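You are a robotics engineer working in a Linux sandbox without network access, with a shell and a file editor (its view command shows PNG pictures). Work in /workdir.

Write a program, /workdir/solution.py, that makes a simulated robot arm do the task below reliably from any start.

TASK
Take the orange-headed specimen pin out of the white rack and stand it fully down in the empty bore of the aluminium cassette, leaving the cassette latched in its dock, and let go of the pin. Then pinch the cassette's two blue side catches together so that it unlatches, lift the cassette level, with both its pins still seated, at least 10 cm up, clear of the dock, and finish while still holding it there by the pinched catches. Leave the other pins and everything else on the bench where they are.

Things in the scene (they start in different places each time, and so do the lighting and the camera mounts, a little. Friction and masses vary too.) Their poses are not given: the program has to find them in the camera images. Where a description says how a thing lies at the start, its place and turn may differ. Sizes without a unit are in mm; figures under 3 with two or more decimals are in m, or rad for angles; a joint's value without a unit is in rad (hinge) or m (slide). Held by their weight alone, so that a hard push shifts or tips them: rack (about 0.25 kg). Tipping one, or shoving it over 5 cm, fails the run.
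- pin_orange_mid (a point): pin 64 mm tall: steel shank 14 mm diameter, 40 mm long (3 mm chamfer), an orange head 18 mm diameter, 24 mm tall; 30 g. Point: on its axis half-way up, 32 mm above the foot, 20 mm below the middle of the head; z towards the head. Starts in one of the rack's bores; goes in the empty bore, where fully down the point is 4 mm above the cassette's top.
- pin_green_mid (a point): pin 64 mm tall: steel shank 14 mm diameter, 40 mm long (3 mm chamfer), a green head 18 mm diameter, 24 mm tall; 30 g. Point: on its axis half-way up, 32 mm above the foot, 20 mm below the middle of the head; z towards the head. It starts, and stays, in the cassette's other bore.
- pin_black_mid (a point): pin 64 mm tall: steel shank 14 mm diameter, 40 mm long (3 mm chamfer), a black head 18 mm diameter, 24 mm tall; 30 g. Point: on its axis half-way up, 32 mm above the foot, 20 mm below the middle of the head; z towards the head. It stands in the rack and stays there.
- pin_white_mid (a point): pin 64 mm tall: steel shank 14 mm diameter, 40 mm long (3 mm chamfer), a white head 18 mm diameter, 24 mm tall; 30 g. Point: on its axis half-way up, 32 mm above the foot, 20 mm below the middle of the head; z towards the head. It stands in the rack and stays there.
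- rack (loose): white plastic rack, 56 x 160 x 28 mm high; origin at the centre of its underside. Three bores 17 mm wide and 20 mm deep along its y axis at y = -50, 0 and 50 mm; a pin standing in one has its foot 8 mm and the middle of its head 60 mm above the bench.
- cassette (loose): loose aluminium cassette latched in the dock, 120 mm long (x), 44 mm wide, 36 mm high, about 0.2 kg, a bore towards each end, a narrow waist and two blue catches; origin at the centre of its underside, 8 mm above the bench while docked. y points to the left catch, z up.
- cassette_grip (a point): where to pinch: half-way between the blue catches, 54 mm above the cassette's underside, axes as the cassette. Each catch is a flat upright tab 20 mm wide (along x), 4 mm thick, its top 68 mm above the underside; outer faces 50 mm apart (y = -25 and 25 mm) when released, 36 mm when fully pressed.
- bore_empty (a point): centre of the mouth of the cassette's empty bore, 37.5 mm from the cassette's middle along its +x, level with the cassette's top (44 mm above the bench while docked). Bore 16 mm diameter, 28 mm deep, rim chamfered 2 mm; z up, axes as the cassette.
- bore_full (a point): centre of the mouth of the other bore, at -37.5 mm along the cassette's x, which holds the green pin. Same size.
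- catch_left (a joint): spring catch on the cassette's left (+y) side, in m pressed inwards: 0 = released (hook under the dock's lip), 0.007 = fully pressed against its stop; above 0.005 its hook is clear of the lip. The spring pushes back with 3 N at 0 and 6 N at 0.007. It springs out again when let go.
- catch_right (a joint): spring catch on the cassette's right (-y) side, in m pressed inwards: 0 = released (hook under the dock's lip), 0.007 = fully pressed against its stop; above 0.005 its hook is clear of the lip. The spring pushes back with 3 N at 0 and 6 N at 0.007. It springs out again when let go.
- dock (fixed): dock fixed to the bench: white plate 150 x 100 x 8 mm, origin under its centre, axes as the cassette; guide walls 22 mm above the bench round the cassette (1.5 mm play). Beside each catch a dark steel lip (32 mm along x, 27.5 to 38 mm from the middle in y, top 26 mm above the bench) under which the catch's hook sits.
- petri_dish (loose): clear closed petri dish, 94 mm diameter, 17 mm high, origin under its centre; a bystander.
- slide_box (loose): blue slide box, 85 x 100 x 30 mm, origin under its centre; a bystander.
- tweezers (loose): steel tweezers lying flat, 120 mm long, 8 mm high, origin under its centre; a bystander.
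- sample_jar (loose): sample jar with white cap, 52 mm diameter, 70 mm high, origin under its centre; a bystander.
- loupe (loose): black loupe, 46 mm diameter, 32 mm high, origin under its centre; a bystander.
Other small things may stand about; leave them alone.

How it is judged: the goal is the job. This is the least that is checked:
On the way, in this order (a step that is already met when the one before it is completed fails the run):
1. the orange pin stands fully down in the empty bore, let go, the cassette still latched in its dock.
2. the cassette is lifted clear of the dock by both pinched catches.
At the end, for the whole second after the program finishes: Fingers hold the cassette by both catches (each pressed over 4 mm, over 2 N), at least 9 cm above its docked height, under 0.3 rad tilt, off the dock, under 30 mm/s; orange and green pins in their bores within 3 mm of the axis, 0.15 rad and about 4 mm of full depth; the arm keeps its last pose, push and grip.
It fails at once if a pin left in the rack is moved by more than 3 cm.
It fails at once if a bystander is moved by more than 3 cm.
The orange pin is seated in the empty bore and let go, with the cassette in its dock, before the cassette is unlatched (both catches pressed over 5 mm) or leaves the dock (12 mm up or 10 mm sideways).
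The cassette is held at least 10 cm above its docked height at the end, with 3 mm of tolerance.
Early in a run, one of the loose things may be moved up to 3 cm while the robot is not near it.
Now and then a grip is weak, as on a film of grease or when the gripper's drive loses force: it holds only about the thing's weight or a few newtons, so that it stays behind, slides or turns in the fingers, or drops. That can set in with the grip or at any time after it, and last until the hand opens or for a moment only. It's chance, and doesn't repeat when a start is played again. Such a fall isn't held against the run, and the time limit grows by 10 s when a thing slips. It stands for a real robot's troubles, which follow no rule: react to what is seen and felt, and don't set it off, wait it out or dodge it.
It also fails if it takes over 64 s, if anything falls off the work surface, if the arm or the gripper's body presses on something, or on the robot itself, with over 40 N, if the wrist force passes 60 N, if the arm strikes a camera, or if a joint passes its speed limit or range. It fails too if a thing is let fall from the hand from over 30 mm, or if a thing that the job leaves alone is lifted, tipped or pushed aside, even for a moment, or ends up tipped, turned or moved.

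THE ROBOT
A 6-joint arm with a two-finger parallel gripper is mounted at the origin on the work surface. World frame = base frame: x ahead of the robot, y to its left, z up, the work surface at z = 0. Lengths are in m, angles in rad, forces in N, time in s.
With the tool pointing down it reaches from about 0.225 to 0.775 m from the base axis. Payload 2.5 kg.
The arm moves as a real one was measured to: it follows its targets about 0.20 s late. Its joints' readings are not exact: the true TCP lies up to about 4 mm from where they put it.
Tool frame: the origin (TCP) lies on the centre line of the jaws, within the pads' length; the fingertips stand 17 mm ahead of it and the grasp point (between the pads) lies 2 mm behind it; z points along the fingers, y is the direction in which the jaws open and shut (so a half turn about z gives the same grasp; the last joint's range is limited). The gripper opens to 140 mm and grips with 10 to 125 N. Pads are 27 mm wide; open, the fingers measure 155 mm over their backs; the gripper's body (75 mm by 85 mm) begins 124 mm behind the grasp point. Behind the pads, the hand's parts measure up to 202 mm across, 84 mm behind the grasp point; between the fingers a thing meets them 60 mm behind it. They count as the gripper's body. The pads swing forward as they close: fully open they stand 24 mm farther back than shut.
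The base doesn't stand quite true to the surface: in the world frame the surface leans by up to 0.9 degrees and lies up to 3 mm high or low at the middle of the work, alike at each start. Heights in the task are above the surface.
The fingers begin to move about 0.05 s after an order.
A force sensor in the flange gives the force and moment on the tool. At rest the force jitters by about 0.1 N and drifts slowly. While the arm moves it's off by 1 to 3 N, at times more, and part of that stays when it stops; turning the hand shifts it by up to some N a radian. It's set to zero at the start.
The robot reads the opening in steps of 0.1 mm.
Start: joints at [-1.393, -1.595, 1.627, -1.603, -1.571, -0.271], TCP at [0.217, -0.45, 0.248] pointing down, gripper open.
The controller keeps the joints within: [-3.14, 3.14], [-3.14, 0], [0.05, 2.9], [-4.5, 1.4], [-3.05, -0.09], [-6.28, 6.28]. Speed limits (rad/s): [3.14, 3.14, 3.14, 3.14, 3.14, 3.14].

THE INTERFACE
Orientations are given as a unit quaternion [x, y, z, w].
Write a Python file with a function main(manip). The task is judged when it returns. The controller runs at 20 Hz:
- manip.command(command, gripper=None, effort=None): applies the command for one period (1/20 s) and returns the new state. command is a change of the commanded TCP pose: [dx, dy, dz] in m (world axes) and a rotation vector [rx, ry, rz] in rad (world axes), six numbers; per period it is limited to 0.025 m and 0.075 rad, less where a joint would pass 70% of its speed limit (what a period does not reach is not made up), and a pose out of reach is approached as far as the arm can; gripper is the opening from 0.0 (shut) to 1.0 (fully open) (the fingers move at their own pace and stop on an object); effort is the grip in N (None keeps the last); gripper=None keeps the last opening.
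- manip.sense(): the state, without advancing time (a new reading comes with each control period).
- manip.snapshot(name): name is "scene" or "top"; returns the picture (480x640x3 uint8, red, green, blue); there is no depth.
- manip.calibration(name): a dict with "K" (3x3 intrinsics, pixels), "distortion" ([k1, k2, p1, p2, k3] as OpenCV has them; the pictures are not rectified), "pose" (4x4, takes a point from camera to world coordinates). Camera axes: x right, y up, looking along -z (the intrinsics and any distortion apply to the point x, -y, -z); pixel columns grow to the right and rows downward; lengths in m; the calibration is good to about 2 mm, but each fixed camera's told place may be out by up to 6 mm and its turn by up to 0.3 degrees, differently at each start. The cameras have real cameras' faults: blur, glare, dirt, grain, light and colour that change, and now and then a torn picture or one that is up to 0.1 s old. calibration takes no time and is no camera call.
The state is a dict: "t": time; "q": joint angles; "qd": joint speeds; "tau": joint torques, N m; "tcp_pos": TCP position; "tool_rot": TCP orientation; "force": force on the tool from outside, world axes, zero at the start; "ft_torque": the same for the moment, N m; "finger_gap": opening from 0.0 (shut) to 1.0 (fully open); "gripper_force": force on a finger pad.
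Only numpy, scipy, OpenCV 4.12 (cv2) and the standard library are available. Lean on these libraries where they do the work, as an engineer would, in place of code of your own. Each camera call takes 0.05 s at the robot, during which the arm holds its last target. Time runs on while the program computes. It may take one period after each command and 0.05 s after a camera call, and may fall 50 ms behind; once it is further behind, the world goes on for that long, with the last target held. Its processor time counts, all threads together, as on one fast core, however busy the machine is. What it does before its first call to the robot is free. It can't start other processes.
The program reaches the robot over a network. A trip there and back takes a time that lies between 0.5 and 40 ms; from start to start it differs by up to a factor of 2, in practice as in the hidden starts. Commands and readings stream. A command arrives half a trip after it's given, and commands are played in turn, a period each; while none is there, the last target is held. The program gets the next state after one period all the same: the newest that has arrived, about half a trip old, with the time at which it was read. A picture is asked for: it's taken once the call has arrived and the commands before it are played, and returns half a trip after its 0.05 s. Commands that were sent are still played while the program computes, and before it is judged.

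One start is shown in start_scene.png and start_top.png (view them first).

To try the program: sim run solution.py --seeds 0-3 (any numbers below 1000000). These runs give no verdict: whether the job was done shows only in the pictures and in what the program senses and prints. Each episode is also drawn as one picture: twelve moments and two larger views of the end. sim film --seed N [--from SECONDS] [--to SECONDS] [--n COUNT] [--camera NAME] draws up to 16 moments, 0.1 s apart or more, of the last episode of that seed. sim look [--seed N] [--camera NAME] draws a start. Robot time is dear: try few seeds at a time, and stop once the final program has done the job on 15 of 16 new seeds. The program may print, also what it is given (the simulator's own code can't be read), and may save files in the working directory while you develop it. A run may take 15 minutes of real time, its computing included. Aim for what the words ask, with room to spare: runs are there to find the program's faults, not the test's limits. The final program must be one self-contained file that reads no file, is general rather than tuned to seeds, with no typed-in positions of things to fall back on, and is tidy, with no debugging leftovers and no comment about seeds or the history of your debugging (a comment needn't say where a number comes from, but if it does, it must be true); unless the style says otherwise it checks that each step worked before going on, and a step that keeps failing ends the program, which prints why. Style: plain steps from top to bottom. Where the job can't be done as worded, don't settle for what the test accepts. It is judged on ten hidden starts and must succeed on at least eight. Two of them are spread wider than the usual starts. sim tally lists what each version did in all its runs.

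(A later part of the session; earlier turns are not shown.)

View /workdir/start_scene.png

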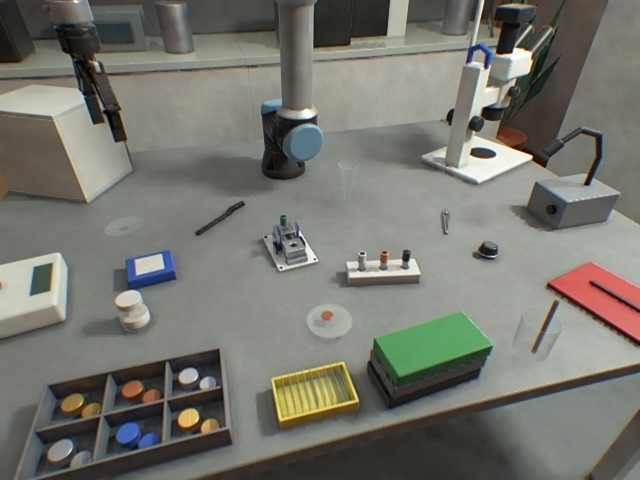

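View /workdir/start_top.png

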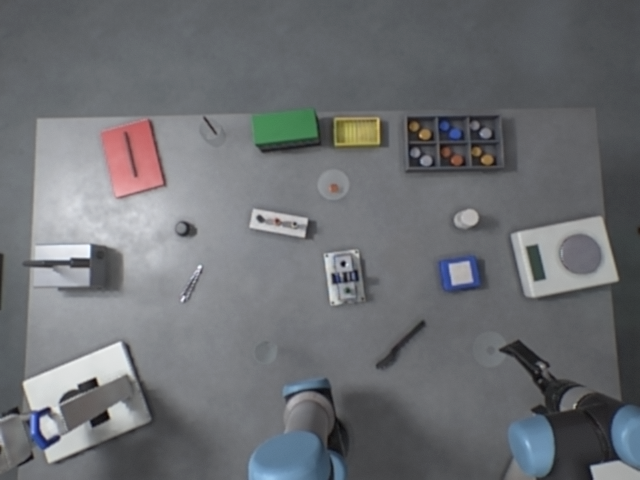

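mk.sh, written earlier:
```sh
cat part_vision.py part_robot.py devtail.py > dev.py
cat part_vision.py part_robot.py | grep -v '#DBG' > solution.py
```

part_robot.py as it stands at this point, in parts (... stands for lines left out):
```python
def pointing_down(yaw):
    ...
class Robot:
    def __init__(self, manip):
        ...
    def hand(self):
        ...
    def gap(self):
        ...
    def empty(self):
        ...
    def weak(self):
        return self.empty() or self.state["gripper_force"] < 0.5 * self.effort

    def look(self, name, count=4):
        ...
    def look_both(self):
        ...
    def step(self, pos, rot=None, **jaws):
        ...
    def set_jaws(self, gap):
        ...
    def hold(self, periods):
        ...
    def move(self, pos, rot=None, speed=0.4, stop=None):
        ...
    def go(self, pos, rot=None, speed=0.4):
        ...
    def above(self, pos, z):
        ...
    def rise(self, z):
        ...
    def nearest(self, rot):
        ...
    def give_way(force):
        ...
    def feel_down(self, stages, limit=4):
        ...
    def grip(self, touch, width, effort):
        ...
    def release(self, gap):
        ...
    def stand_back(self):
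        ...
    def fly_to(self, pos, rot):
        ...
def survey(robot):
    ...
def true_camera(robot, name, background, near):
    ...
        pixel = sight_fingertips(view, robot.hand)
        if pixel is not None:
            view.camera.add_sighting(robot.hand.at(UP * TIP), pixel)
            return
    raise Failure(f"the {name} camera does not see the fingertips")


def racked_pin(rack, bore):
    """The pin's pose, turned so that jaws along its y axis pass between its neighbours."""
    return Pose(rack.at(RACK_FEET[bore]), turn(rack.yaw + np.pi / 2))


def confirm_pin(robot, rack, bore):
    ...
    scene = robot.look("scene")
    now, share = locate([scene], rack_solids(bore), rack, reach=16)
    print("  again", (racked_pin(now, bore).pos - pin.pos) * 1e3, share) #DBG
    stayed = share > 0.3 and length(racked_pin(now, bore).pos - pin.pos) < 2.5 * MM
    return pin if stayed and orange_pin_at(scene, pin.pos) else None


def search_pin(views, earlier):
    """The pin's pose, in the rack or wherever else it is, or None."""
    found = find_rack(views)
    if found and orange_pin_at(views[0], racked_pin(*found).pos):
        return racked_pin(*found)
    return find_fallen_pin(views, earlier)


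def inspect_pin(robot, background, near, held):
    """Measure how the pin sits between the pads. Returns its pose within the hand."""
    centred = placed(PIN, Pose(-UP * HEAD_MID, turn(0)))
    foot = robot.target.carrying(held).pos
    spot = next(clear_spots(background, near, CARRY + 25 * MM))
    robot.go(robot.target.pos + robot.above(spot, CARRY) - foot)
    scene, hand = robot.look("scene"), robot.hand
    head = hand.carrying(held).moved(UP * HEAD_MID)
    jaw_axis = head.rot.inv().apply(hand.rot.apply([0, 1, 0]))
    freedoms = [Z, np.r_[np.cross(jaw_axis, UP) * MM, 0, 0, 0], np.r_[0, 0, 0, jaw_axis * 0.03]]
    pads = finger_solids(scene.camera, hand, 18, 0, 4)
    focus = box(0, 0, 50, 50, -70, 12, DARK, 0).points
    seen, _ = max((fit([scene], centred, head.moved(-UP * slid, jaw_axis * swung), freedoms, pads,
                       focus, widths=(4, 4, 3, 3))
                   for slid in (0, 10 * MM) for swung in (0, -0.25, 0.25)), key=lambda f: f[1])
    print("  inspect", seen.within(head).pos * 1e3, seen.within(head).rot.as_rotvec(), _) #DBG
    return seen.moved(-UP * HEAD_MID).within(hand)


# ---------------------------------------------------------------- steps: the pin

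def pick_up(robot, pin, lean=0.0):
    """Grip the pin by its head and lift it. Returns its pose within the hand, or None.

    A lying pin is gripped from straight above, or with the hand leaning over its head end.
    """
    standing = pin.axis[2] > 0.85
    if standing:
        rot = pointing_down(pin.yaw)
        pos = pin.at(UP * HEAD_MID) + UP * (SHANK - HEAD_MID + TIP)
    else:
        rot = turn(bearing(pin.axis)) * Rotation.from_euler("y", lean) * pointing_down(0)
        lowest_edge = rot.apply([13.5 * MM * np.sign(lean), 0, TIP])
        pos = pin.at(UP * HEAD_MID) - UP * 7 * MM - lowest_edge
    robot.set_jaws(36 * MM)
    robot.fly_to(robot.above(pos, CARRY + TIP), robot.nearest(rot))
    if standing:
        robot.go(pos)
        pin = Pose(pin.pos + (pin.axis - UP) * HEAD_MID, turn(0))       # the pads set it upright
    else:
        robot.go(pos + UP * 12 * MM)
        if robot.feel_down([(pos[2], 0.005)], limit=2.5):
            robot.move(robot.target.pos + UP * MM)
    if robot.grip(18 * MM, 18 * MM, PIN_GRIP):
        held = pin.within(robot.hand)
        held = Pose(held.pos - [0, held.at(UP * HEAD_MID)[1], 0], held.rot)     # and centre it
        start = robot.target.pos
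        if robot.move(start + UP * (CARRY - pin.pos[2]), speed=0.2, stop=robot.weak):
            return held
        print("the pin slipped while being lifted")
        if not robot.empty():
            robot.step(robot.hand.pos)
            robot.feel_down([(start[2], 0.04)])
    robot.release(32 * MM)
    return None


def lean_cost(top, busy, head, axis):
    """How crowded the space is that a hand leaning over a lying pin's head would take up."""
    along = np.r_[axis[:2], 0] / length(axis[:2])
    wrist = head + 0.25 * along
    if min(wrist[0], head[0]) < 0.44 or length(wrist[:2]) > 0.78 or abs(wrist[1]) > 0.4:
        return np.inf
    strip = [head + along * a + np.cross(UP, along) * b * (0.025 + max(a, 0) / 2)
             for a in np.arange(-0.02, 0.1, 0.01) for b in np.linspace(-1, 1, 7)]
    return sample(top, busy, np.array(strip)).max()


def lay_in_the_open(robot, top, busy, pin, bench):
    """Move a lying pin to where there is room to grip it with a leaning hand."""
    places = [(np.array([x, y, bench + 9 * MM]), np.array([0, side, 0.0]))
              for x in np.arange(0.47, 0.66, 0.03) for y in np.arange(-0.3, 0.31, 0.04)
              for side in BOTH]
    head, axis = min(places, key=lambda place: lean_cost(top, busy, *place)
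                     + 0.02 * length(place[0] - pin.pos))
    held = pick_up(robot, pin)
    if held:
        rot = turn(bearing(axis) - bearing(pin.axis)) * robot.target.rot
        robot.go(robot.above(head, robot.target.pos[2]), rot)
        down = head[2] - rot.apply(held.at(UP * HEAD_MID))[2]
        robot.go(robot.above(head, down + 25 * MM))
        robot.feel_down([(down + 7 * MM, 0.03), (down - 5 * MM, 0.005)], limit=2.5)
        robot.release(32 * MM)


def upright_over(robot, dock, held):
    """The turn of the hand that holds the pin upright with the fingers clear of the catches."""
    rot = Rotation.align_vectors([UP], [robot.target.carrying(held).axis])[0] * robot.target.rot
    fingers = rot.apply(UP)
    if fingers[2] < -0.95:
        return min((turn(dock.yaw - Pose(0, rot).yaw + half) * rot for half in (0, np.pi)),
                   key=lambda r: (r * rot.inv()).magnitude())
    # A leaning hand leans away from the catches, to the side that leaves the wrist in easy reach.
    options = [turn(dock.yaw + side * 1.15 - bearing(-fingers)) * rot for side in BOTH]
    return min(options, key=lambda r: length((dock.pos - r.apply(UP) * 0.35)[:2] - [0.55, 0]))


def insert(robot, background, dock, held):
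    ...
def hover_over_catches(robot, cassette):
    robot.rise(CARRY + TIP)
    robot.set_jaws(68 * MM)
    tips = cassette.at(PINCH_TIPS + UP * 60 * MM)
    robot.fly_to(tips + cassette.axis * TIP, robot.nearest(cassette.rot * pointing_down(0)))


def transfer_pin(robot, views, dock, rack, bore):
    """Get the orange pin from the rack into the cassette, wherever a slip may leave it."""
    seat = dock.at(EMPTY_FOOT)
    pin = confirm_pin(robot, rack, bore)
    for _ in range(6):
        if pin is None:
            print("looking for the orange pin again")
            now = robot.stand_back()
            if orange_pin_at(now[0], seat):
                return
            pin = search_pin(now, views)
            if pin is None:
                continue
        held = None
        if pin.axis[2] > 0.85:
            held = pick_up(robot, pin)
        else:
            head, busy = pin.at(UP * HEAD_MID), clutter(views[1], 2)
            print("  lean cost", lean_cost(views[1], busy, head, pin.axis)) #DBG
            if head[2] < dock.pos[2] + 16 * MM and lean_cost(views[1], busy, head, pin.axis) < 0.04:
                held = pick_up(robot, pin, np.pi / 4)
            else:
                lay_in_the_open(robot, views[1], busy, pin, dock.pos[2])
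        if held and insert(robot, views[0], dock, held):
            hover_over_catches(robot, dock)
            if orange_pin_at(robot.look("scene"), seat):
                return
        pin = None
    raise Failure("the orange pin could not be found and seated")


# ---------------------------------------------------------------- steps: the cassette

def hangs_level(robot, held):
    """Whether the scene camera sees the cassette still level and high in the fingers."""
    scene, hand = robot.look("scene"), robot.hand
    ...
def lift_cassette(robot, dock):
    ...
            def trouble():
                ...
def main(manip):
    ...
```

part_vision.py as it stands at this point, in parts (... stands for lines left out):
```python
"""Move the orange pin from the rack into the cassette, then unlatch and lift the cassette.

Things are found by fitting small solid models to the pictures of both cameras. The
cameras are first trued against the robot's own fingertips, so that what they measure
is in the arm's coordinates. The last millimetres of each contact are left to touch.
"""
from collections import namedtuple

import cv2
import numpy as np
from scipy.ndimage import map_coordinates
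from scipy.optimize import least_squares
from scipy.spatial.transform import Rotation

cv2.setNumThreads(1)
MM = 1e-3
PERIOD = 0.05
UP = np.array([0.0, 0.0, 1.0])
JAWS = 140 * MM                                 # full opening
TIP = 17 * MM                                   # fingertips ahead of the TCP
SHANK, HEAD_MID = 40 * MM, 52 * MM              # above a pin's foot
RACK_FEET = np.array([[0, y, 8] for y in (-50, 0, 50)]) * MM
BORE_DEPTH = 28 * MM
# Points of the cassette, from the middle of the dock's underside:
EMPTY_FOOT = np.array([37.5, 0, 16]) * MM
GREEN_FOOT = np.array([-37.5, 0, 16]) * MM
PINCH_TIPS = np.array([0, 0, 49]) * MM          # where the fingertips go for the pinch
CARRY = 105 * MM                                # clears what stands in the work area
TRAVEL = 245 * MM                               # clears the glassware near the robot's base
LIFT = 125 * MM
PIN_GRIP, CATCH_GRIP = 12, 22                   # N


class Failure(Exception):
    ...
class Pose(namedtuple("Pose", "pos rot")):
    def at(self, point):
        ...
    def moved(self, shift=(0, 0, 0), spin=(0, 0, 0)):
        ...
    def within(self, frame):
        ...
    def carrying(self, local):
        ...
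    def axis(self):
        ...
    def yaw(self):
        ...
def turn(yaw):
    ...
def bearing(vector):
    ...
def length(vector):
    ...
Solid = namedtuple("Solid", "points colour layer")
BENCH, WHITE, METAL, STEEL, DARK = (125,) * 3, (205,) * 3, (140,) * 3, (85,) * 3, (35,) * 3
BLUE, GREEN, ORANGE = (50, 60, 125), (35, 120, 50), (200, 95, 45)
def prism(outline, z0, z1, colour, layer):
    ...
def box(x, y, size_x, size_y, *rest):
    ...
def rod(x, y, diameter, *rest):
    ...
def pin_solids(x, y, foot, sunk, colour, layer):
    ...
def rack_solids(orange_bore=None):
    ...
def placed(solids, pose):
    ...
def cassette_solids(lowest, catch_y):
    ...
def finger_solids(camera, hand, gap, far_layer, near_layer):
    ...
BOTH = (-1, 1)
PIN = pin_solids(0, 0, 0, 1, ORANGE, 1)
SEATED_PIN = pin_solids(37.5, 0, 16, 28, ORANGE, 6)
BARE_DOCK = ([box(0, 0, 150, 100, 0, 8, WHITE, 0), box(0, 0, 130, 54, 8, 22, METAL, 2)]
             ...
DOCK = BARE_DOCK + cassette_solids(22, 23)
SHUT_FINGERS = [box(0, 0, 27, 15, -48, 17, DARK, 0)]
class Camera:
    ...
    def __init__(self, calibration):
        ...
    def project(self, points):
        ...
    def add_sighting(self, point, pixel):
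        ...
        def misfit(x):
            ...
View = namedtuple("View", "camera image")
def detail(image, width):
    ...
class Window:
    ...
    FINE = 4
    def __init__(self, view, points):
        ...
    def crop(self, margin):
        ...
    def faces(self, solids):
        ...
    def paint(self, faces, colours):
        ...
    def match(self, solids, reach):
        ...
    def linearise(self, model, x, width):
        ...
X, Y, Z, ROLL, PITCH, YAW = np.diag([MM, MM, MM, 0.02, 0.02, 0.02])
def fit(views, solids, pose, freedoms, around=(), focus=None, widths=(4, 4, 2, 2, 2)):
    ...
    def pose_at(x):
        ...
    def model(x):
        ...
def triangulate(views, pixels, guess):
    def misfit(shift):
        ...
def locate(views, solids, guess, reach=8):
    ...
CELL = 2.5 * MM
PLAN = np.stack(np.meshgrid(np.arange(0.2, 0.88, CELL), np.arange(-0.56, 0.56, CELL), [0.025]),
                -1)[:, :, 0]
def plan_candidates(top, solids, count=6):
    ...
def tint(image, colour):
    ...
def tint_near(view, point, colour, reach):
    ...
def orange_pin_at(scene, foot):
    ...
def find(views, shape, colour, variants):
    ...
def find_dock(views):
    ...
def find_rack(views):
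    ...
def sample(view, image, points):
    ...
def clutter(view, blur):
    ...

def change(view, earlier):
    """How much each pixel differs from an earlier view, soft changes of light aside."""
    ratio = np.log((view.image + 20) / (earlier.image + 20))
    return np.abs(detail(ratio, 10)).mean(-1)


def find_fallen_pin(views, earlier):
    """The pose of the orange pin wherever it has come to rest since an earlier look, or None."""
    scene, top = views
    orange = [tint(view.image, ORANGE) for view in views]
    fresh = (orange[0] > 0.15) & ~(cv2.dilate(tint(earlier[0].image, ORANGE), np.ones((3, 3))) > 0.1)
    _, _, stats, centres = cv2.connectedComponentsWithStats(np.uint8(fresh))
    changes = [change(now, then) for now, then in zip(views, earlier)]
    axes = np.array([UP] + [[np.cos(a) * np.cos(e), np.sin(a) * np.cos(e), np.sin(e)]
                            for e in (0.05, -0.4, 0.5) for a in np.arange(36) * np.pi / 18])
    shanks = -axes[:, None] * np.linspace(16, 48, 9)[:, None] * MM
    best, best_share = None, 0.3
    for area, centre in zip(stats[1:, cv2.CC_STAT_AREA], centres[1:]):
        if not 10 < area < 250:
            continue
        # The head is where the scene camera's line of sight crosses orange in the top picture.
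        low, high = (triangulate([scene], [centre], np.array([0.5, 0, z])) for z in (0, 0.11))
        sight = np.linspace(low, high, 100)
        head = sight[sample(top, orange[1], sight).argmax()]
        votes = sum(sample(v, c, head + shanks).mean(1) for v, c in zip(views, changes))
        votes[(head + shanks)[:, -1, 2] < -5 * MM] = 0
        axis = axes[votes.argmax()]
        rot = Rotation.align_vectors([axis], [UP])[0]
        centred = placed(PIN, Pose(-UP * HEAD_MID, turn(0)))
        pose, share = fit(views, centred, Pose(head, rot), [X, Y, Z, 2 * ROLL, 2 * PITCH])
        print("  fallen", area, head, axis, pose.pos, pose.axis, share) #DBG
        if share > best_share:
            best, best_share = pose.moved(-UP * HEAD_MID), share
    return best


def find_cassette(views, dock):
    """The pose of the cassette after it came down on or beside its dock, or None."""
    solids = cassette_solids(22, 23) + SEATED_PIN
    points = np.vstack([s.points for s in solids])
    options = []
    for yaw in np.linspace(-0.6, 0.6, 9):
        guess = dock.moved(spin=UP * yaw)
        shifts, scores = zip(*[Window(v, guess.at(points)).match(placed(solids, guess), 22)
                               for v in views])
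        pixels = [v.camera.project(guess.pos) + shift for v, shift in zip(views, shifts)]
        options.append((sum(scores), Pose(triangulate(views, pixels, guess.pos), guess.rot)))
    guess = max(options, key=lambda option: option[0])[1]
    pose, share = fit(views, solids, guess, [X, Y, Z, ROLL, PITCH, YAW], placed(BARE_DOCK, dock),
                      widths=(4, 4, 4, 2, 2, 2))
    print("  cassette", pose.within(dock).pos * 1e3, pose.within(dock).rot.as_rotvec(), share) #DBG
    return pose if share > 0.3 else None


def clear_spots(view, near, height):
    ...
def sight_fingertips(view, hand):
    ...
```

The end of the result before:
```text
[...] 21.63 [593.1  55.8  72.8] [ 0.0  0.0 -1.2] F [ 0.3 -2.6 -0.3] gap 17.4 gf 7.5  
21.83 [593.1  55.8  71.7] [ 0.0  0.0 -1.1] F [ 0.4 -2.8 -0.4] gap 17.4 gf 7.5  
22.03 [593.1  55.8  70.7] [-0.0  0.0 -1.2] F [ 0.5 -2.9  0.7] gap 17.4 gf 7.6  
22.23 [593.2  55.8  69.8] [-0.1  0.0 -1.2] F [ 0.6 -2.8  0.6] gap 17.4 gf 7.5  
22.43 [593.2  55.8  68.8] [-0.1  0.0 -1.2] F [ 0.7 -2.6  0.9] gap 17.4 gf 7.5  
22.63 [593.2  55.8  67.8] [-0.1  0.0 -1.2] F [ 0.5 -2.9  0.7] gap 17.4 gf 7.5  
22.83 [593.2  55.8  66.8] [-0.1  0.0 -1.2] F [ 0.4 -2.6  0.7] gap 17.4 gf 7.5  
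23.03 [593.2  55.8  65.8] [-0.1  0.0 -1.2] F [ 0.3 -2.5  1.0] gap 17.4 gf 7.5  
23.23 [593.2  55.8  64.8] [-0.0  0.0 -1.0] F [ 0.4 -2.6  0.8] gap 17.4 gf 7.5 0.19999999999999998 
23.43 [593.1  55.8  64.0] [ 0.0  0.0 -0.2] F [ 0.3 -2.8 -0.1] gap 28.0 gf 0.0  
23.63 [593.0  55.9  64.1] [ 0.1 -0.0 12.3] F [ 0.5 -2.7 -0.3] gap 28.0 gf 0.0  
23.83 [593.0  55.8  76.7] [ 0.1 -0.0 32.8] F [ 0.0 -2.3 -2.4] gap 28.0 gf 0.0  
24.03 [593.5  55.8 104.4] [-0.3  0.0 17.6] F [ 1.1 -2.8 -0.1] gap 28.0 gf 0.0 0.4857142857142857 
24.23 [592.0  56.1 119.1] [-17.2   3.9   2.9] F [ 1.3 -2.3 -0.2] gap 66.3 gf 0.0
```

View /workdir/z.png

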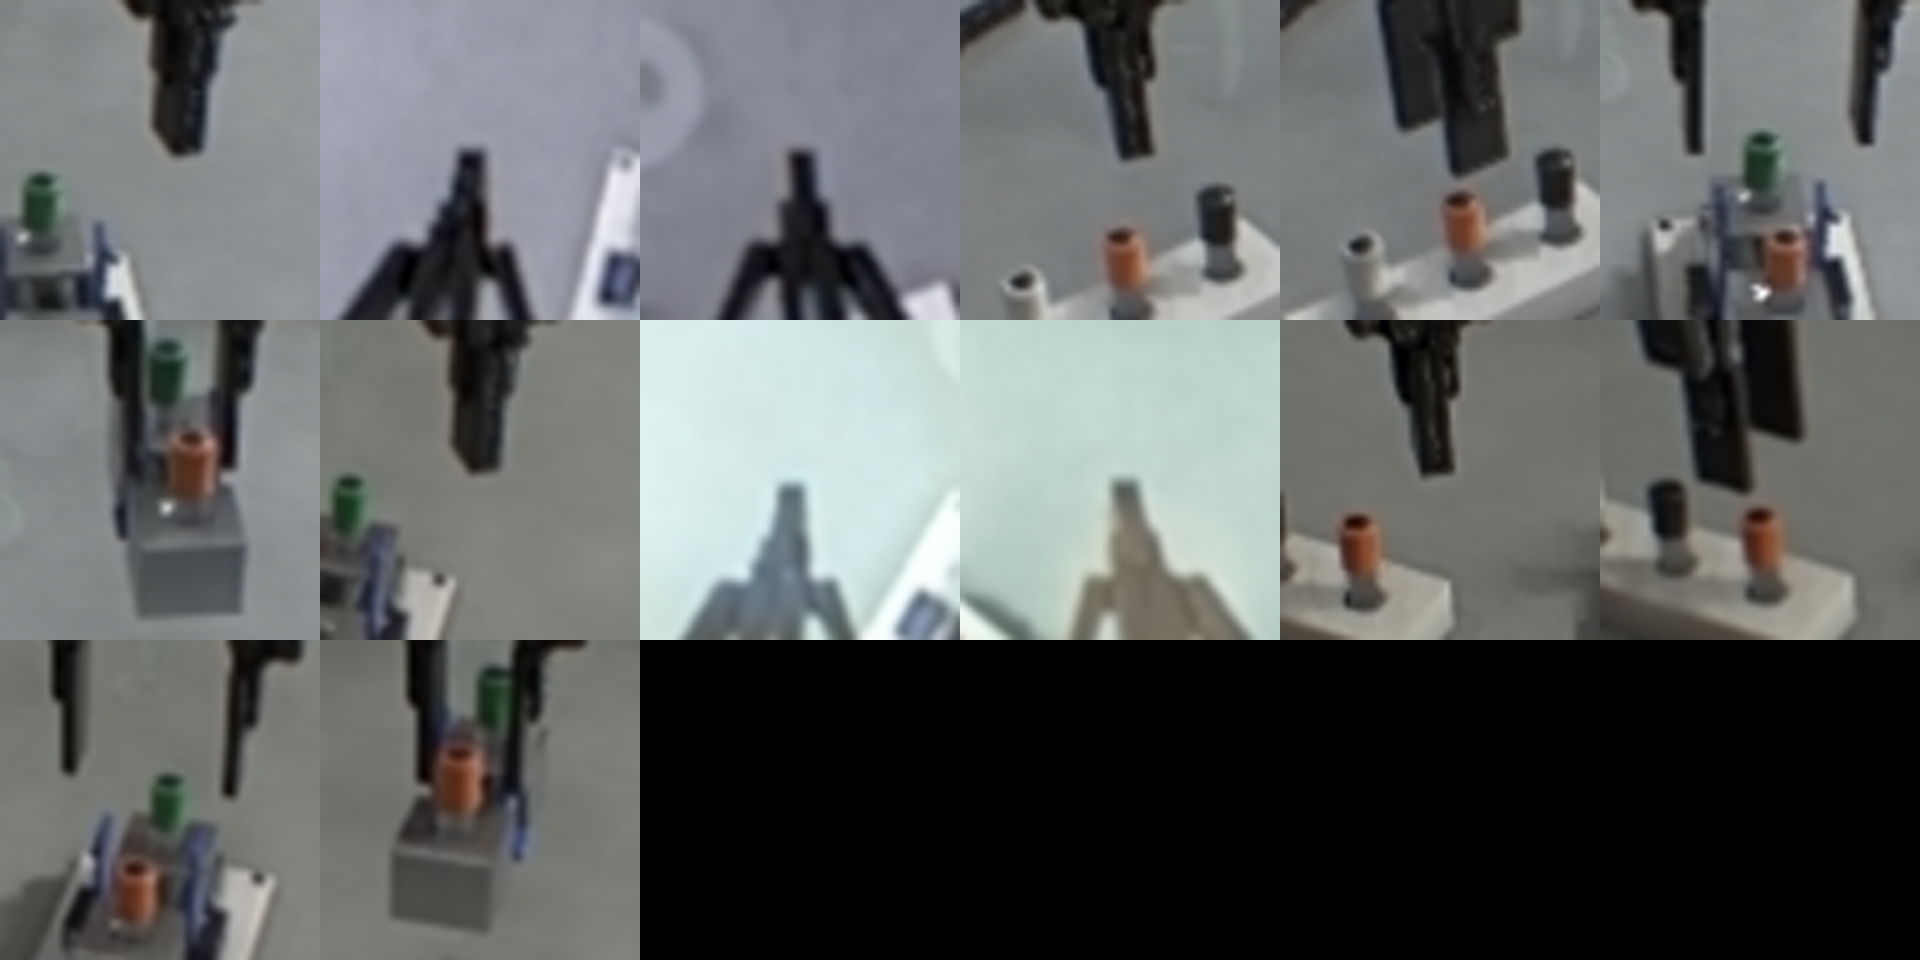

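```bash
cd /workdir; python3 - <<'E'
s=open('part_robot.py').read()
s=s.replace("< 0.5 * self.effort","< 0.75 * self.effort")
s=s.replace('''            held = pick_up(robot, pin)
        else:
            head, busy''','''            held = pick_up(robot, pin)
            if held is None:
                robot.rise(CARRY + TIP)
                pin = confirm_pin(robot, rack, bore)
                continue
        else:
            head, busy''')
open('part_robot.py','w').write(s)
s=open('part_vision.py').read()
s=s.replace("[0, 0, 49]","[0, 0, 51]")
open('part_vision.py','w').write(s)
E
sh mk.sh
cat > inj.py <<'E'

_cmd=_Proxy.command;_st=dict(n=0,k=0)
def _inj(s,c,gripper=None,effort=None):
    st=s.m.sense()
    if _st['k']==0 and COND(st):
        _st['n']+=1
        if _st['n']>=DELAY:_st['k']=1;print('INJECT',st['t'],st['tcp_pos'])
    if 0<_st['k']<6:
        gripper=OPEN if _st['k']<5 else 0.;_st['k']+=1
    return _cmd(s,c,gripper,effort)
_Proxy.command=_inj
E
(cat dev.py inj.py; echo "COND=lambda s:s['gripper_force']>5 and s['finger_gap']<.15 and s['tcp_pos'][2]>.155; DELAY=14; OPEN=.2") > dev_droppin.py
sim run dev_droppin.py --seeds 12-14 | grep -v ' tip '
```

```text
seed 12: ran (25.3 s, 2.27 s of it while the program computed)
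  peaks (forces smoothed over 0.04 s; joint_speed as a share of its limit): {'wrist_N': 1.82, 'joint_speed': 0.65}
  printed:
      dock [ 0.621  -0.1989 -0.0029] -0.3765858930992041 rack [ 0.579   0.3013 -0.0033] 2.6518426446611287 10.0417
      again [-0.1736 -0.5835 -0.0009] 0.5255915537018517
    INJECT 16.2667 [0.5706 0.1886 0.162 ]
    looking for the orange pin again
      fallen 64 [0.5975 0.0738 0.0043] [ 0.1734 -0.9836  0.05  ] [0.6016 0.0703 0.0071] [ 0.2037 -0.9789  0.0165] 0.15121016278802935
    looking for the orange pin again
      fallen 65 [0.5977 0.0739 0.0043] [ 0.1734 -0.9836  0.05  ] [0.6021 0.0703 0.0072] [ 0.203  -0.972   0.1183] 0.1805889837170559
    looking for the orange pin again
      fallen 65 [0.5977 0.0739 0.0043] [ 0.1734 -0.9836  0.05  ] [0.6019 0.0703 0.0057] [ 0.2005 -0.9777  0.0625] 0.16364284331529222
    looking for the orange pin again
      fallen 64 [0.5975 0.0738 0.0043] [ 0.1734 -0.9836  0.05  ] [0.6022 0.0702 0.0077] [ 0.2075 -0.9757  0.0701] 0.14171652774671428
    looking for the orange pin again
      fallen 64 [0.5975 0.0738 0.0043] [ 0.1734 -0.9836  0.05  ] [0.6019 0.0705 0.0074] [ 0.2059 -0.9758  0.0741] 0.16097196956863813
    giving up: the orange pin could not be found and seated
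    record 17
seed 13: ran (26.06 s, 1.84 s of it while the program computed)
  peaks (forces smoothed over 0.04 s; joint_speed as a share of its limit): {'wrist_N': 1.38, 'joint_speed': 0.63}
  printed:
    numpy/_core/_methods.py:222: RuntimeWarning: Degrees of freedom <= 0 for slice
      ret = _var(a, axis=axis, dtype=dtype, out=out, ddof=ddof,
    numpy/_core/_methods.py:180: RuntimeWarning: invalid value encountered in divide
      arrmean = um.true_divide(arrmean, div, out=arrmean,
    numpy/_core/_methods.py:214: RuntimeWarning: invalid value encountered in scalar divide
      ret = ret.dtype.type(ret / rcount)
      dock [ 0.464  -0.0868 -0.002 ] -0.28688683912847623 rack [ 0.5476  0.0643 -0.0026] 2.522093507946204 10.975
      again [-0.0639 -0.2549 -0.0001] 0.6862004852809631
    INJECT 17.0667 [0.5292 0.0009 0.162 ]
    looking for the orange pin again
      fallen 16 [-3.2297  0.3914  0.0762] [0.9836 0.1734 0.05  ] [-3.2318  0.395   0.0783] [0.93   0.345  0.1269] 0.21823544659414473
      fallen 96 [ 0.5629 -0.0005  0.0098] [-0.8655  0.315  -0.3894] [0.5586 0.0019 0.006 ] [-0.7843  0.3444 -0.516 ] 0.1247001577623631
    looking for the orange pin again
      fallen 13 [-3.2678  0.2639  0.0773] [0.8649 0.4994 0.05  ] [-3.2678  0.2647  0.0803] [0.7521 0.6588 0.0185] 0.28091384556172083
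      fallen 12 [-3.2287  0.3913  0.0762] [0.9836 0.1734 0.05  ] [-3.2263  0.396   0.0785] [0.9146 0.3826 0.1308] 0.22889859380447375
      fallen 97 [ 0.5635 -0.0008  0.0109] [-0.8655  0.315  -0.3894] [0.5585 0.0019 0.0062] [-0.7849  0.3354 -0.5211] 0.1242934893525035
    looking for the orange pin again
      fallen 12 [-3.2287  0.3913  0.0762] [-0.7977  0.4605 -0.3894] [-3.2284  0.3979  0.0773] [-0.7188  0.674  -0.1707] 0.2381376871710149
      fallen 100 [ 0.5634 -0.0004  0.0109] [-0.8655  0.315  -0.3894] [0.5584 0.0014 0.0064] [-0.794   0.3288 -0.5113] 0.12246159961553449
    looking for the orange pin again
      fallen 14 [-3.2679  0.2707  0.0773] [-0.9211  0.     -0.3894] [-3.2682  0.2748  0.0782] [-0.9312 -0.0662 -0.3584] 0.13622358093820086
      fallen 13 [-3.2281  0.3883  0.0761] [0.9385 0.3416 0.05  ] [-3.2282  0.39    0.0781] [0.8701 0.4796 0.1136] 0.2061421419331293
      fallen 100 [ 0.5647 -0.0008  0.012 ] [-0.8655  0.315  -0.3894] [0.5587 0.0017 0.0066] [-0.7924  0.3288 -0.5138] 0.12257684681634318
    looking for the orange pin again
      fallen 12 [-3.2287  0.3913  0.0762] [0.9836 0.1734 0.05  ] [-3.2315  0.3925  0.0794] [0.9503 0.2792 0.1379] 0.22537220759559684
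      fallen 100 [ 0.5634 -0.0004  0.0109] [-0.7977  0.4605 -0.3894] [0.5587 0.0018 0.0061] [-0.7073  0.4492 -0.5458] 0.11257420391598283
    giving up: the orange pin could not be found and seated
    record 18
seed 14: ran (33.85 s, 1.82 s of it while the program computed)
  peaks (forces smoothed over 0.04 s; joint_speed as a share of its limit): {'wrist_N': 11.72, 'joint_speed': 0.68}
  printed:
    numpy/_core/_methods.py:222: RuntimeWarning: Degrees of freedom <= 0 for slice
      ret = _var(a, axis=axis, dtype=dtype, out=out, ddof=ddof,
    numpy/_core/_methods.py:180: RuntimeWarning: invalid value encountered in divide
      arrmean = um.true_divide(arrmean, div, out=arrmean,
    numpy/_core/_methods.py:214: RuntimeWarning: invalid value encountered in scalar divide
      ret = ret.dtype.type(ret / rcount)
      dock [ 0.5038 -0.1741 -0.004 ] 0.45913495916340497 rack [ 0.6302  0.0656 -0.0016] 0.3782902667113696 10.6417
      again [-0.2388 -0.2617  0.0004] 0.5811871204259078
    INJECT 16.9583 [ 0.6202 -0.0264  0.1621]
    looking for the orange pin again
      fallen 25 [-1.2346  0.329   0.1331] [ 0.7651 -0.642   0.05  ] [-1.2402  0.3247  0.1336] [ 0.4587 -0.8867  0.0579] 0.29700901460769735
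      fallen 116 [ 0.5784 -0.1174  0.0086] [-0.642  -0.7651  0.05  ] [ 0.579  -0.1221  0.0042] [-0.5857 -0.806  -0.0854] 0.17459604581309107
    looking for the orange pin again
      fallen 28 [-1.2617  0.3212  0.1278] [ 0.8649 -0.4994  0.05  ] [-1.2635  0.3221  0.1301] [ 0.5859 -0.8057  0.0865] 0.35679777267039925
      fallen 17 [-1.7531  0.5406  0.0305] [0.9988 0.     0.05  ] [-1.7529  0.5389  0.0344] [0.9083 0.3776 0.1802] 0.3056548397599268
      fallen 15 [0.0656 0.0593 0.1004] [ 0.9385 -0.3416  0.05  ] [0.0607 0.0559 0.093 ] [ 0.9174 -0.3918 -0.0699] 0.041991634289441304
      fallen 117 [ 0.5788 -0.117   0.0086] [-0.642  -0.7651  0.05  ] [ 0.58   -0.1215  0.0064] [-0.5553 -0.8313  0.0229] 0.1484547626318905
      lean cost inf
    giving up: the arm does not get to [-1.263  0.322  0.122]
    record 16
seed 12 drawn, picture: /workdir/pics/film_40_12.png
seed 13 drawn, picture: /workdir/pics/film_40_13.png
seed 14 drawn, picture: /workdir/pics/film_40_14.png
3 run
```

```bash
cd /workdir; cat > t5.py <<'E'
import pickle,sys
from part_vision import *
T=[]
for k,h in ((17,[.6,.072,.007]),(18,[.56,0,.008]),(16,[.579,-.12,.008])):
    R=pickle.load(open('data/r%03d.pk'%k,'rb'));S=R['shots'];row=[]
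    for i in (28,32,36,40):
        n=S[i][0];im=np.mean([x[1] for x in S[i:i+4]],0).astype(np.uint8)
        u=Camera(R[n]).project(np.array(h))
        row.append(cv2.resize(cv2.getRectSubPix(im,(75,75),tuple(u)),(450,450),interpolation=cv2.INTER_CUBIC)[...,::-1])
    T.append(np.hstack(row))
cv2.imwrite('z.png',np.vstack(T))
E
python3 t5.py
```

View /workdir/z.png

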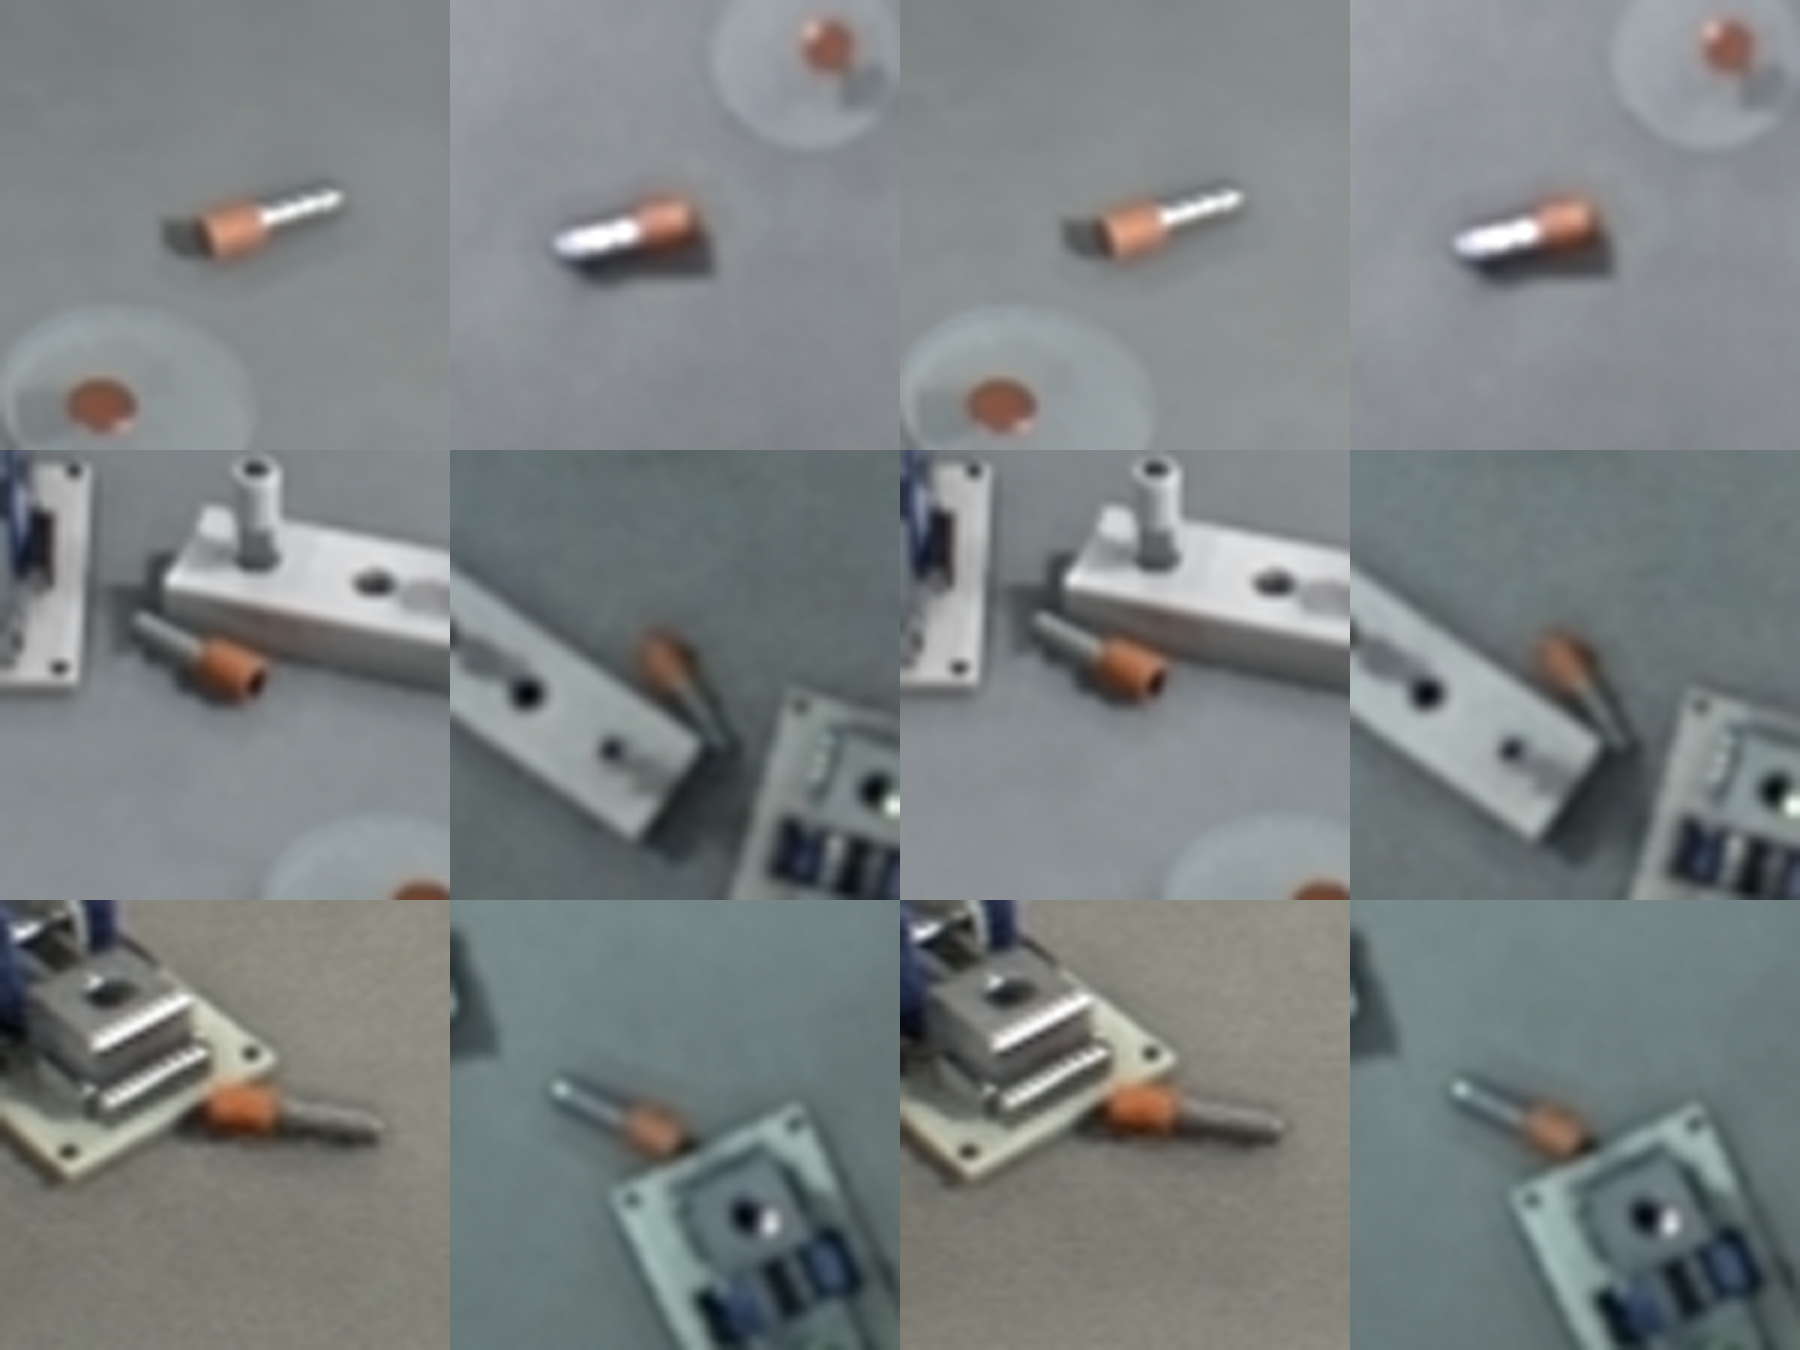

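```bash
cd /workdir; python3 - <<'E'
s=open('part_vision.py').read()
a=s.index("def find_fallen_pin");b=s.index("def find_cassette")
s=s[:a]+'''def blob_centre(strength, pixel):
    """The centre of the bright blob at a pixel."""
    patch = cv2.getRectSubPix(strength, (19, 19), tuple(pixel))
    moments = cv2.moments(np.clip(patch / patch.max() - 0.35, 0, 0.35))
    return pixel - 9 + np.array([moments["m10"], moments["m01"]]) / moments["m00"]


def find_fallen_pin(views, earlier, bench):
    """The pose of the orange pin where it has come to rest since an earlier look, or None."""
    scene, top = views
    orange = [tint(view.image, ORANGE) for view in views]
    was_orange = cv2.dilate(tint(earlier[0].image, ORANGE), np.ones((3, 3))) > 0.12
    _, _, stats, centres = cv2.connectedComponentsWithStats(np.uint8((orange[0] > 0.15) & ~was_orange))
    changes = [change(now, then) for now, then in zip(views, earlier)]
    axes = np.array([UP] + [[np.cos(a) * np.cos(e), np.sin(a) * np.cos(e), np.sin(e)]
                            for e in (0.05, -0.25, 0.5) for a in np.arange(72) * np.pi / 36])
    best, best_vote = None, 0.0
    for area, centre in zip(stats[1:, cv2.CC_STAT_AREA], centres[1:]):
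        # The head is where the scene camera's line of sight crosses orange in the top picture.
        ends = [triangulate([scene], [centre], np.array([0.5, 0, bench + z])) for z in (0, 0.1)]
        sight = np.linspace(*ends, 100)
        crossing = sample(top, orange[1], sight)
        head = sight[crossing.argmax()]
        if not (20 < area < 250 and crossing.max() > 0.05 and head[0] > 0.36
                and length(head[:2]) < 0.76):
            continue
        pixels = [blob_centre(o, v.camera.project(head)) for v, o in zip(views, orange)]
        head = triangulate(views, pixels, head)
        # The shank lies where both pictures have changed all along it.
        shanks = head - axes[:, None] * np.linspace(20, 48, 8)[:, None] * MM
        votes = np.prod([gmean(sample(v, c, shanks) + 0.01, axis=1)
                         for v, c in zip(views, changes)], axis=0)
        votes[shanks[:, -1, 2] < bench - 2 * MM] = 0
        if head[2] < bench + 14 * MM:
            votes[np.abs(axes[:, 2]) > 0.1] *= 0.5      # then it most likely lies flat
        axis = axes[votes.argmax()]
        print("  fallen", area, head, axis, votes.max(), np.median(votes), crossing.max()) #DBG
        if votes.max() > best_vote:
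            best = Pose(head - axis * HEAD_MID, Rotation.align_vectors([axis], [UP])[0])
            best_vote = votes.max()
    return best


'''+s[b:]
s=s.replace("gmean(sample(v, c, shanks) + 0.01, axis=1)","np.exp(np.log(sample(v, c, shanks) + 0.01).mean(1))")
s=s.replace("return np.abs(detail(ratio, 10)).mean(-1)","return cv2.GaussianBlur(np.abs(detail(ratio, 10)).mean(-1), (0, 0), 1.2)")
open('part_vision.py','w').write(s)

s=open('part_robot.py').read()
a=s.index("def search_pin");b=s.index("def inspect_pin");s=s[:a]+s[b:]
a=s.index("def pick_up");b=s.index("def lean_cost")
s=s[:a]+'''def grasp_standing(pin):
    """The hand's pose for a pin that stands: the pads cover its head."""
    return Pose(pin.at(UP * HEAD_MID) + UP * (SHANK - HEAD_MID + TIP), pointing_down(pin.yaw))


def grasp_leaning(pin):
    """The hand's pose for a lying pin, leaning over its head end so that it can be stood up."""
    rot = turn(bearing(pin.axis)) * Rotation.from_euler("y", np.pi / 4) * pointing_down(0)
    return Pose(pin.at(UP * HEAD_MID) - UP * 8 * MM - rot.apply([13.5 * MM, 0, TIP]), rot)


def grasp_from_above(pin, obstacles):
    """The hand's pose for a lying pin, turned and shifted to keep the fingers off obstacles."""
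    head, half = pin.at(UP * HEAD_MID), 60
    free = np.ones((2 * half + 1,) * 2, np.uint8)
    for solid in obstacles:
        if solid.points[:, 2].max() > head[2] - 5 * MM:
            outline = np.int32((solid.points - head)[:, :2] / MM + half)
            cv2.fillConvexPoly(free, cv2.convexHull(outline), 0)
    room = cv2.distanceTransform(free, cv2.DIST_L2, 3)
    fingers = np.array([(x, side * y, 0) for x in np.linspace(-13.5, 13.5, 7)
                        for y in (15, 22.5) for side in BOTH])
    options = []
    for along, across, skew in product((0, -5, 5, -10, -15), (0, -3, 3), np.linspace(-0.6, 0.6, 7)):
        shift = turn(bearing(pin.axis)).apply([along, across, 0])
        col, row, _ = np.int32(turn(bearing(pin.axis) + skew).apply(fingers) + shift + half).T
        clearance = min(room[row, col].min(), 4)
        if clearance >= 2:
            grasp = Pose(head + shift * MM + UP * (TIP - 8 * MM),
                         pointing_down(bearing(pin.axis) + skew))
            options.append((clearance - 0.03 * length(shift) - abs(skew), grasp))
    if not options:
        raise Failure("the fallen pin lies where the fingers cannot get at it")
    return max(options, key=lambda option: option[0])[1]


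def pick_up(robot, pin, grasp):
    """Grip the pin by its head and lift it. Returns its pose within the hand, or None."""
    robot.set_jaws((36 if stands(pin) else 30) * MM)
    robot.fly_to(robot.above(grasp.pos, CARRY + TIP), robot.nearest(grasp.rot))
    if stands(pin):
        robot.go(grasp.pos)
    else:
        robot.go(grasp.pos + UP * 18 * MM)
        if robot.feel_down([(grasp.pos[2] + 4 * MM, 0.008), (grasp.pos[2], 0.005)], limit=2.5):
            robot.move(robot.target.pos + UP * MM)
    if robot.grip(18 * MM, 18 * MM, PIN_GRIP):
        # The pads bring the pin into the plane midway between them.
        seen = pin.within(robot.hand)
        axis = robot.hand.rot.inv().apply(UP) if stands(pin) else seen.axis * [1, 0, 1]
        axis /= length(axis)
        held = Pose(seen.at(UP * HEAD_MID) * [1, 0, 1] - axis * HEAD_MID,
                    Rotation.from_euler("y", np.arctan2(axis[0], axis[2])))
        start = robot.target.pos
        if robot.move(start + UP * (CARRY - pin.pos[2]), speed=0.2, stop=robot.weak):
            return held
        print("the pin slipped while being lifted")
        if not robot.empty():
            robot.step(robot.hand.pos)
            robot.feel_down([(start[2] + 4 * MM, 0.04), (start[2], 0.008)])
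    robot.release(30 * MM)
    robot.rise(CARRY + TIP)
    return None


'''+s[b:]
s=s.replace('''def racked_pin(''','''def stands(pin):
    return pin.axis[2] > 0.95


def racked_pin(''')
a=s.index("def lay_in_the_open");b=s.index("def upright_over")
s=s[:a]+'''def lay_in_the_open(robot, top, busy, held, bench):
    """Lay the held pin down where there is room to grip it with a leaning hand."""
    pin = robot.target.carrying(held)
    places = [(np.array([x, y, bench + 9 * MM]), np.array([0, side, 0.0]))
              for x in np.arange(0.47, 0.66, 0.03) for y in np.arange(-0.3, 0.31, 0.04)
              for side in BOTH]
    head, axis = min(places, key=lambda place: lean_cost(top, busy, *place)
                     + 0.02 * length(place[0] - pin.pos))
    rot = turn(bearing(axis) - bearing(pin.axis)) * robot.target.rot
    robot.move(robot.above(head, robot.target.pos[2]), rot)
    down = head[2] - rot.apply(held.at(UP * HEAD_MID))[2]
    robot.go(robot.above(head, down + 20 * MM))
    robot.feel_down([(down + 9 * MM, 0.02), (down - 5 * MM, 0.007)], limit=2.5)
    robot.release(30 * MM)


def pick_up_lying(robot, pin, top, obstacles, bench):
    """Lift a lying pin with a leaning hand. Without room for that, only move it and return None."""
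    head, busy = pin.at(UP * HEAD_MID), clutter(top, 2)
    print("  lean cost", lean_cost(top, busy, head, pin.axis)) #DBG
    if head[2] < bench + 16 * MM and lean_cost(top, busy, head, pin.axis) < 0.04:
        return pick_up(robot, pin, grasp_leaning(pin))
    held = pick_up(robot, pin, grasp_from_above(pin, obstacles))
    if held:
        lay_in_the_open(robot, top, busy, held, bench)
    return None


'''+s[b:]
a=s.index("def transfer_pin");b=s.index("# ------",a)
s=s[:a]+'''def transfer_pin(robot, views, dock, rack, bore):
    """Get the orange pin from the rack into the cassette, wherever a slip may leave it."""
    seat, bench = dock.at(EMPTY_FOOT), dock.pos[2]
    pin = confirm_pin(robot, rack, bore)
    for _ in range(6):
        if pin is None:
            print("looking for the orange pin again")
            now = robot.stand_back()
            if orange_pin_at(now[0], seat):
                return
            found = find_rack(now)
            if found and orange_pin_at(now[0], racked_pin(*found).pos):
                views, (rack, bore), pin = now, found, racked_pin(*found)
            else:
                pin = find_fallen_pin(now, views, bench)
            if pin is None:
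                continue
        if stands(pin):
            held = pick_up(robot, pin, grasp_standing(pin))
            pin = None if held else confirm_pin(robot, rack, bore)
        else:
            obstacles = placed(DOCK, dock) + placed(rack_solids(), rack)
            held, pin = pick_up_lying(robot, pin, views[1], obstacles, bench), None
        if held and insert(robot, views[0], dock, held):
            hover_over_catches(robot, dock)
            if orange_pin_at(robot.look("scene"), seat):
                return
    raise Failure("the orange pin could not be found and seated")


'''+s[b:]
open('part_robot.py','w').write(s)
s=open('part_vision.py').read()
s=s.replace("from collections import namedtuple\n","from collections import namedtuple\nfrom itertools import product\n")
open('part_vision.py','w').write(s)
E
sh mk.sh
cat > mkinj.sh <<'E'
(cat dev.py inj.py; echo "COND=lambda s:s['gripper_force']>5 and s['finger_gap']<.15 and s['tcp_pos'][2]>.155; DELAY=14; OPEN=.2") > dev_droppin.py
(cat dev.py inj.py; echo "COND=lambda s:s['gripper_force']>5 and s['finger_gap']>.2 and s['tcp_pos'][2]>.15; DELAY=1; OPEN=.42") > dev_dropcas.py
E
sh mkinj.sh
sim run dev_droppin.py --seeds 12-14 | grep -v ' tip '
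```

```text
seed 12: ran (65.45 s, 1.87 s of it while the program computed)
  peaks (forces smoothed over 0.04 s; joint_speed as a share of its limit): {'wrist_N': 7.43, 'joint_speed': 0.65}
  printed:
      dock [ 0.621  -0.199  -0.0029] -0.37721366489661695 rack [ 0.5793  0.3012 -0.0031] 2.6516037211569152 9.9917
      again [-0.1495 -0.7101 -0.0014] 0.5218487609128046
    INJECT 16.1917 [0.5708 0.1885 0.162 ]
    looking for the orange pin again
      fallen 66 [0.6003 0.0714 0.0071] [ 0.1734 -0.9836  0.05  ] 0.10783118 0.0016454028 0.2553766
      lean cost 0.1330144
    looking for the orange pin again
      fallen 77 [0.623  0.181  0.0056] [-0.087  -0.9949  0.05  ] 0.117842115 0.0016067293 0.25750518
      lean cost 0.009343616
      inspect [-1.1146 -0.     -0.8758] [ 0.     -0.0994 -0.    ] 0.4639302485534459
      contact [0.0151 0.0182 2.2905] 55.3167
    the orange pin is seated
      pinch [-0.3771  0.1747  1.6221] 0.032631
      hang [0.     1.375  2.2914] [-0.0118  0.0044  0.9999] 0.5087150007155534
    the cassette is held clear of its dock
    record 19
seed 13: ran (66.23 s, 1.62 s of it while the program computed)
  peaks (forces smoothed over 0.04 s; joint_speed as a share of its limit): {'wrist_N': 8.26, 'joint_speed': 0.63}
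  printed:
      dock [ 0.4642 -0.0868 -0.0018] -0.2869152723079644 rack [ 0.5478  0.0641 -0.0023] 2.521113765089749 10.9167
      again [-0.0985 -0.1993  0.0001] 0.6810692398163221
    INJECT 16.9583 [0.5294 0.0007 0.162 ]
    looking for the orange pin again
      fallen 80 [ 0.565  -0.0212  0.0121] [0.9385 0.3416 0.05  ] 0.06907565 0.0011909374 0.22231516
      lean cost inf
    looking for the orange pin again
      fallen 97 [ 0.5937 -0.1368  0.0096] [-0.2585 -0.9647  0.05  ] 0.028789563 0.0018726997 0.21964578
      lean cost 0.014826771
      inspect [ 0.5935  0.     -1.4953] [-0.      0.0152 -0.    ] 0.6441803299251545
      contact [ 0.125  -0.2262  0.9254] 55.9583
    the orange pin is seated
      pinch [-0.3595  0.1957  2.1333] 0.032482
      hang [-0.      1.3804  0.115 ] [-0.0408  0.0119  0.9991] 0.4196863883220181
    the cassette is held clear of its dock
    record 21
seed 14: stopped at 64.00 s: out of time (64.0 s, 2.26 s of it while the program computed)
  peaks (forces smoothed over 0.04 s; joint_speed as a share of its limit): {'wrist_N': 19.76, 'joint_speed': 0.63}
  printed:
      dock [ 0.5033 -0.1754  0.0016] 0.46257518762417926 rack [ 0.6302  0.0657 -0.0016] 0.3776962793453063 10.6083
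      again [-0.2155 -0.167   0.0004] 0.5675175546206221
    INJECT 16.95 [ 0.62   -0.0267  0.1621]
    looking for the orange pin again
      fallen 130 [ 0.5909 -0.1172  0.0084] [-0.4994 -0.8649  0.05  ] 0.06283408 0.0022802763 0.2067599
      lean cost 0.27183083
    weak grip: gripping afresh
    looking for the orange pin again
      fallen 80 [0.4718 0.0619 0.0079] [-0.1734  0.9836  0.05  ] 0.039680634 0.0008329391 0.1936356
      lean cost inf
    looking for the orange pin again
      fallen 81 [0.4723 0.0608 0.0081] [-0.1734  0.9836  0.05  ] 0.035434585 0.0007609712 0.19493501
      lean cost inf
    record 20
seed 12 drawn, picture: /workdir/pics/film_43_12.png
seed 13 drawn, picture: /workdir/pics/film_43_13.png
seed 14 drawn, picture: /workdir/pics/film_43_14.png
3 run
```

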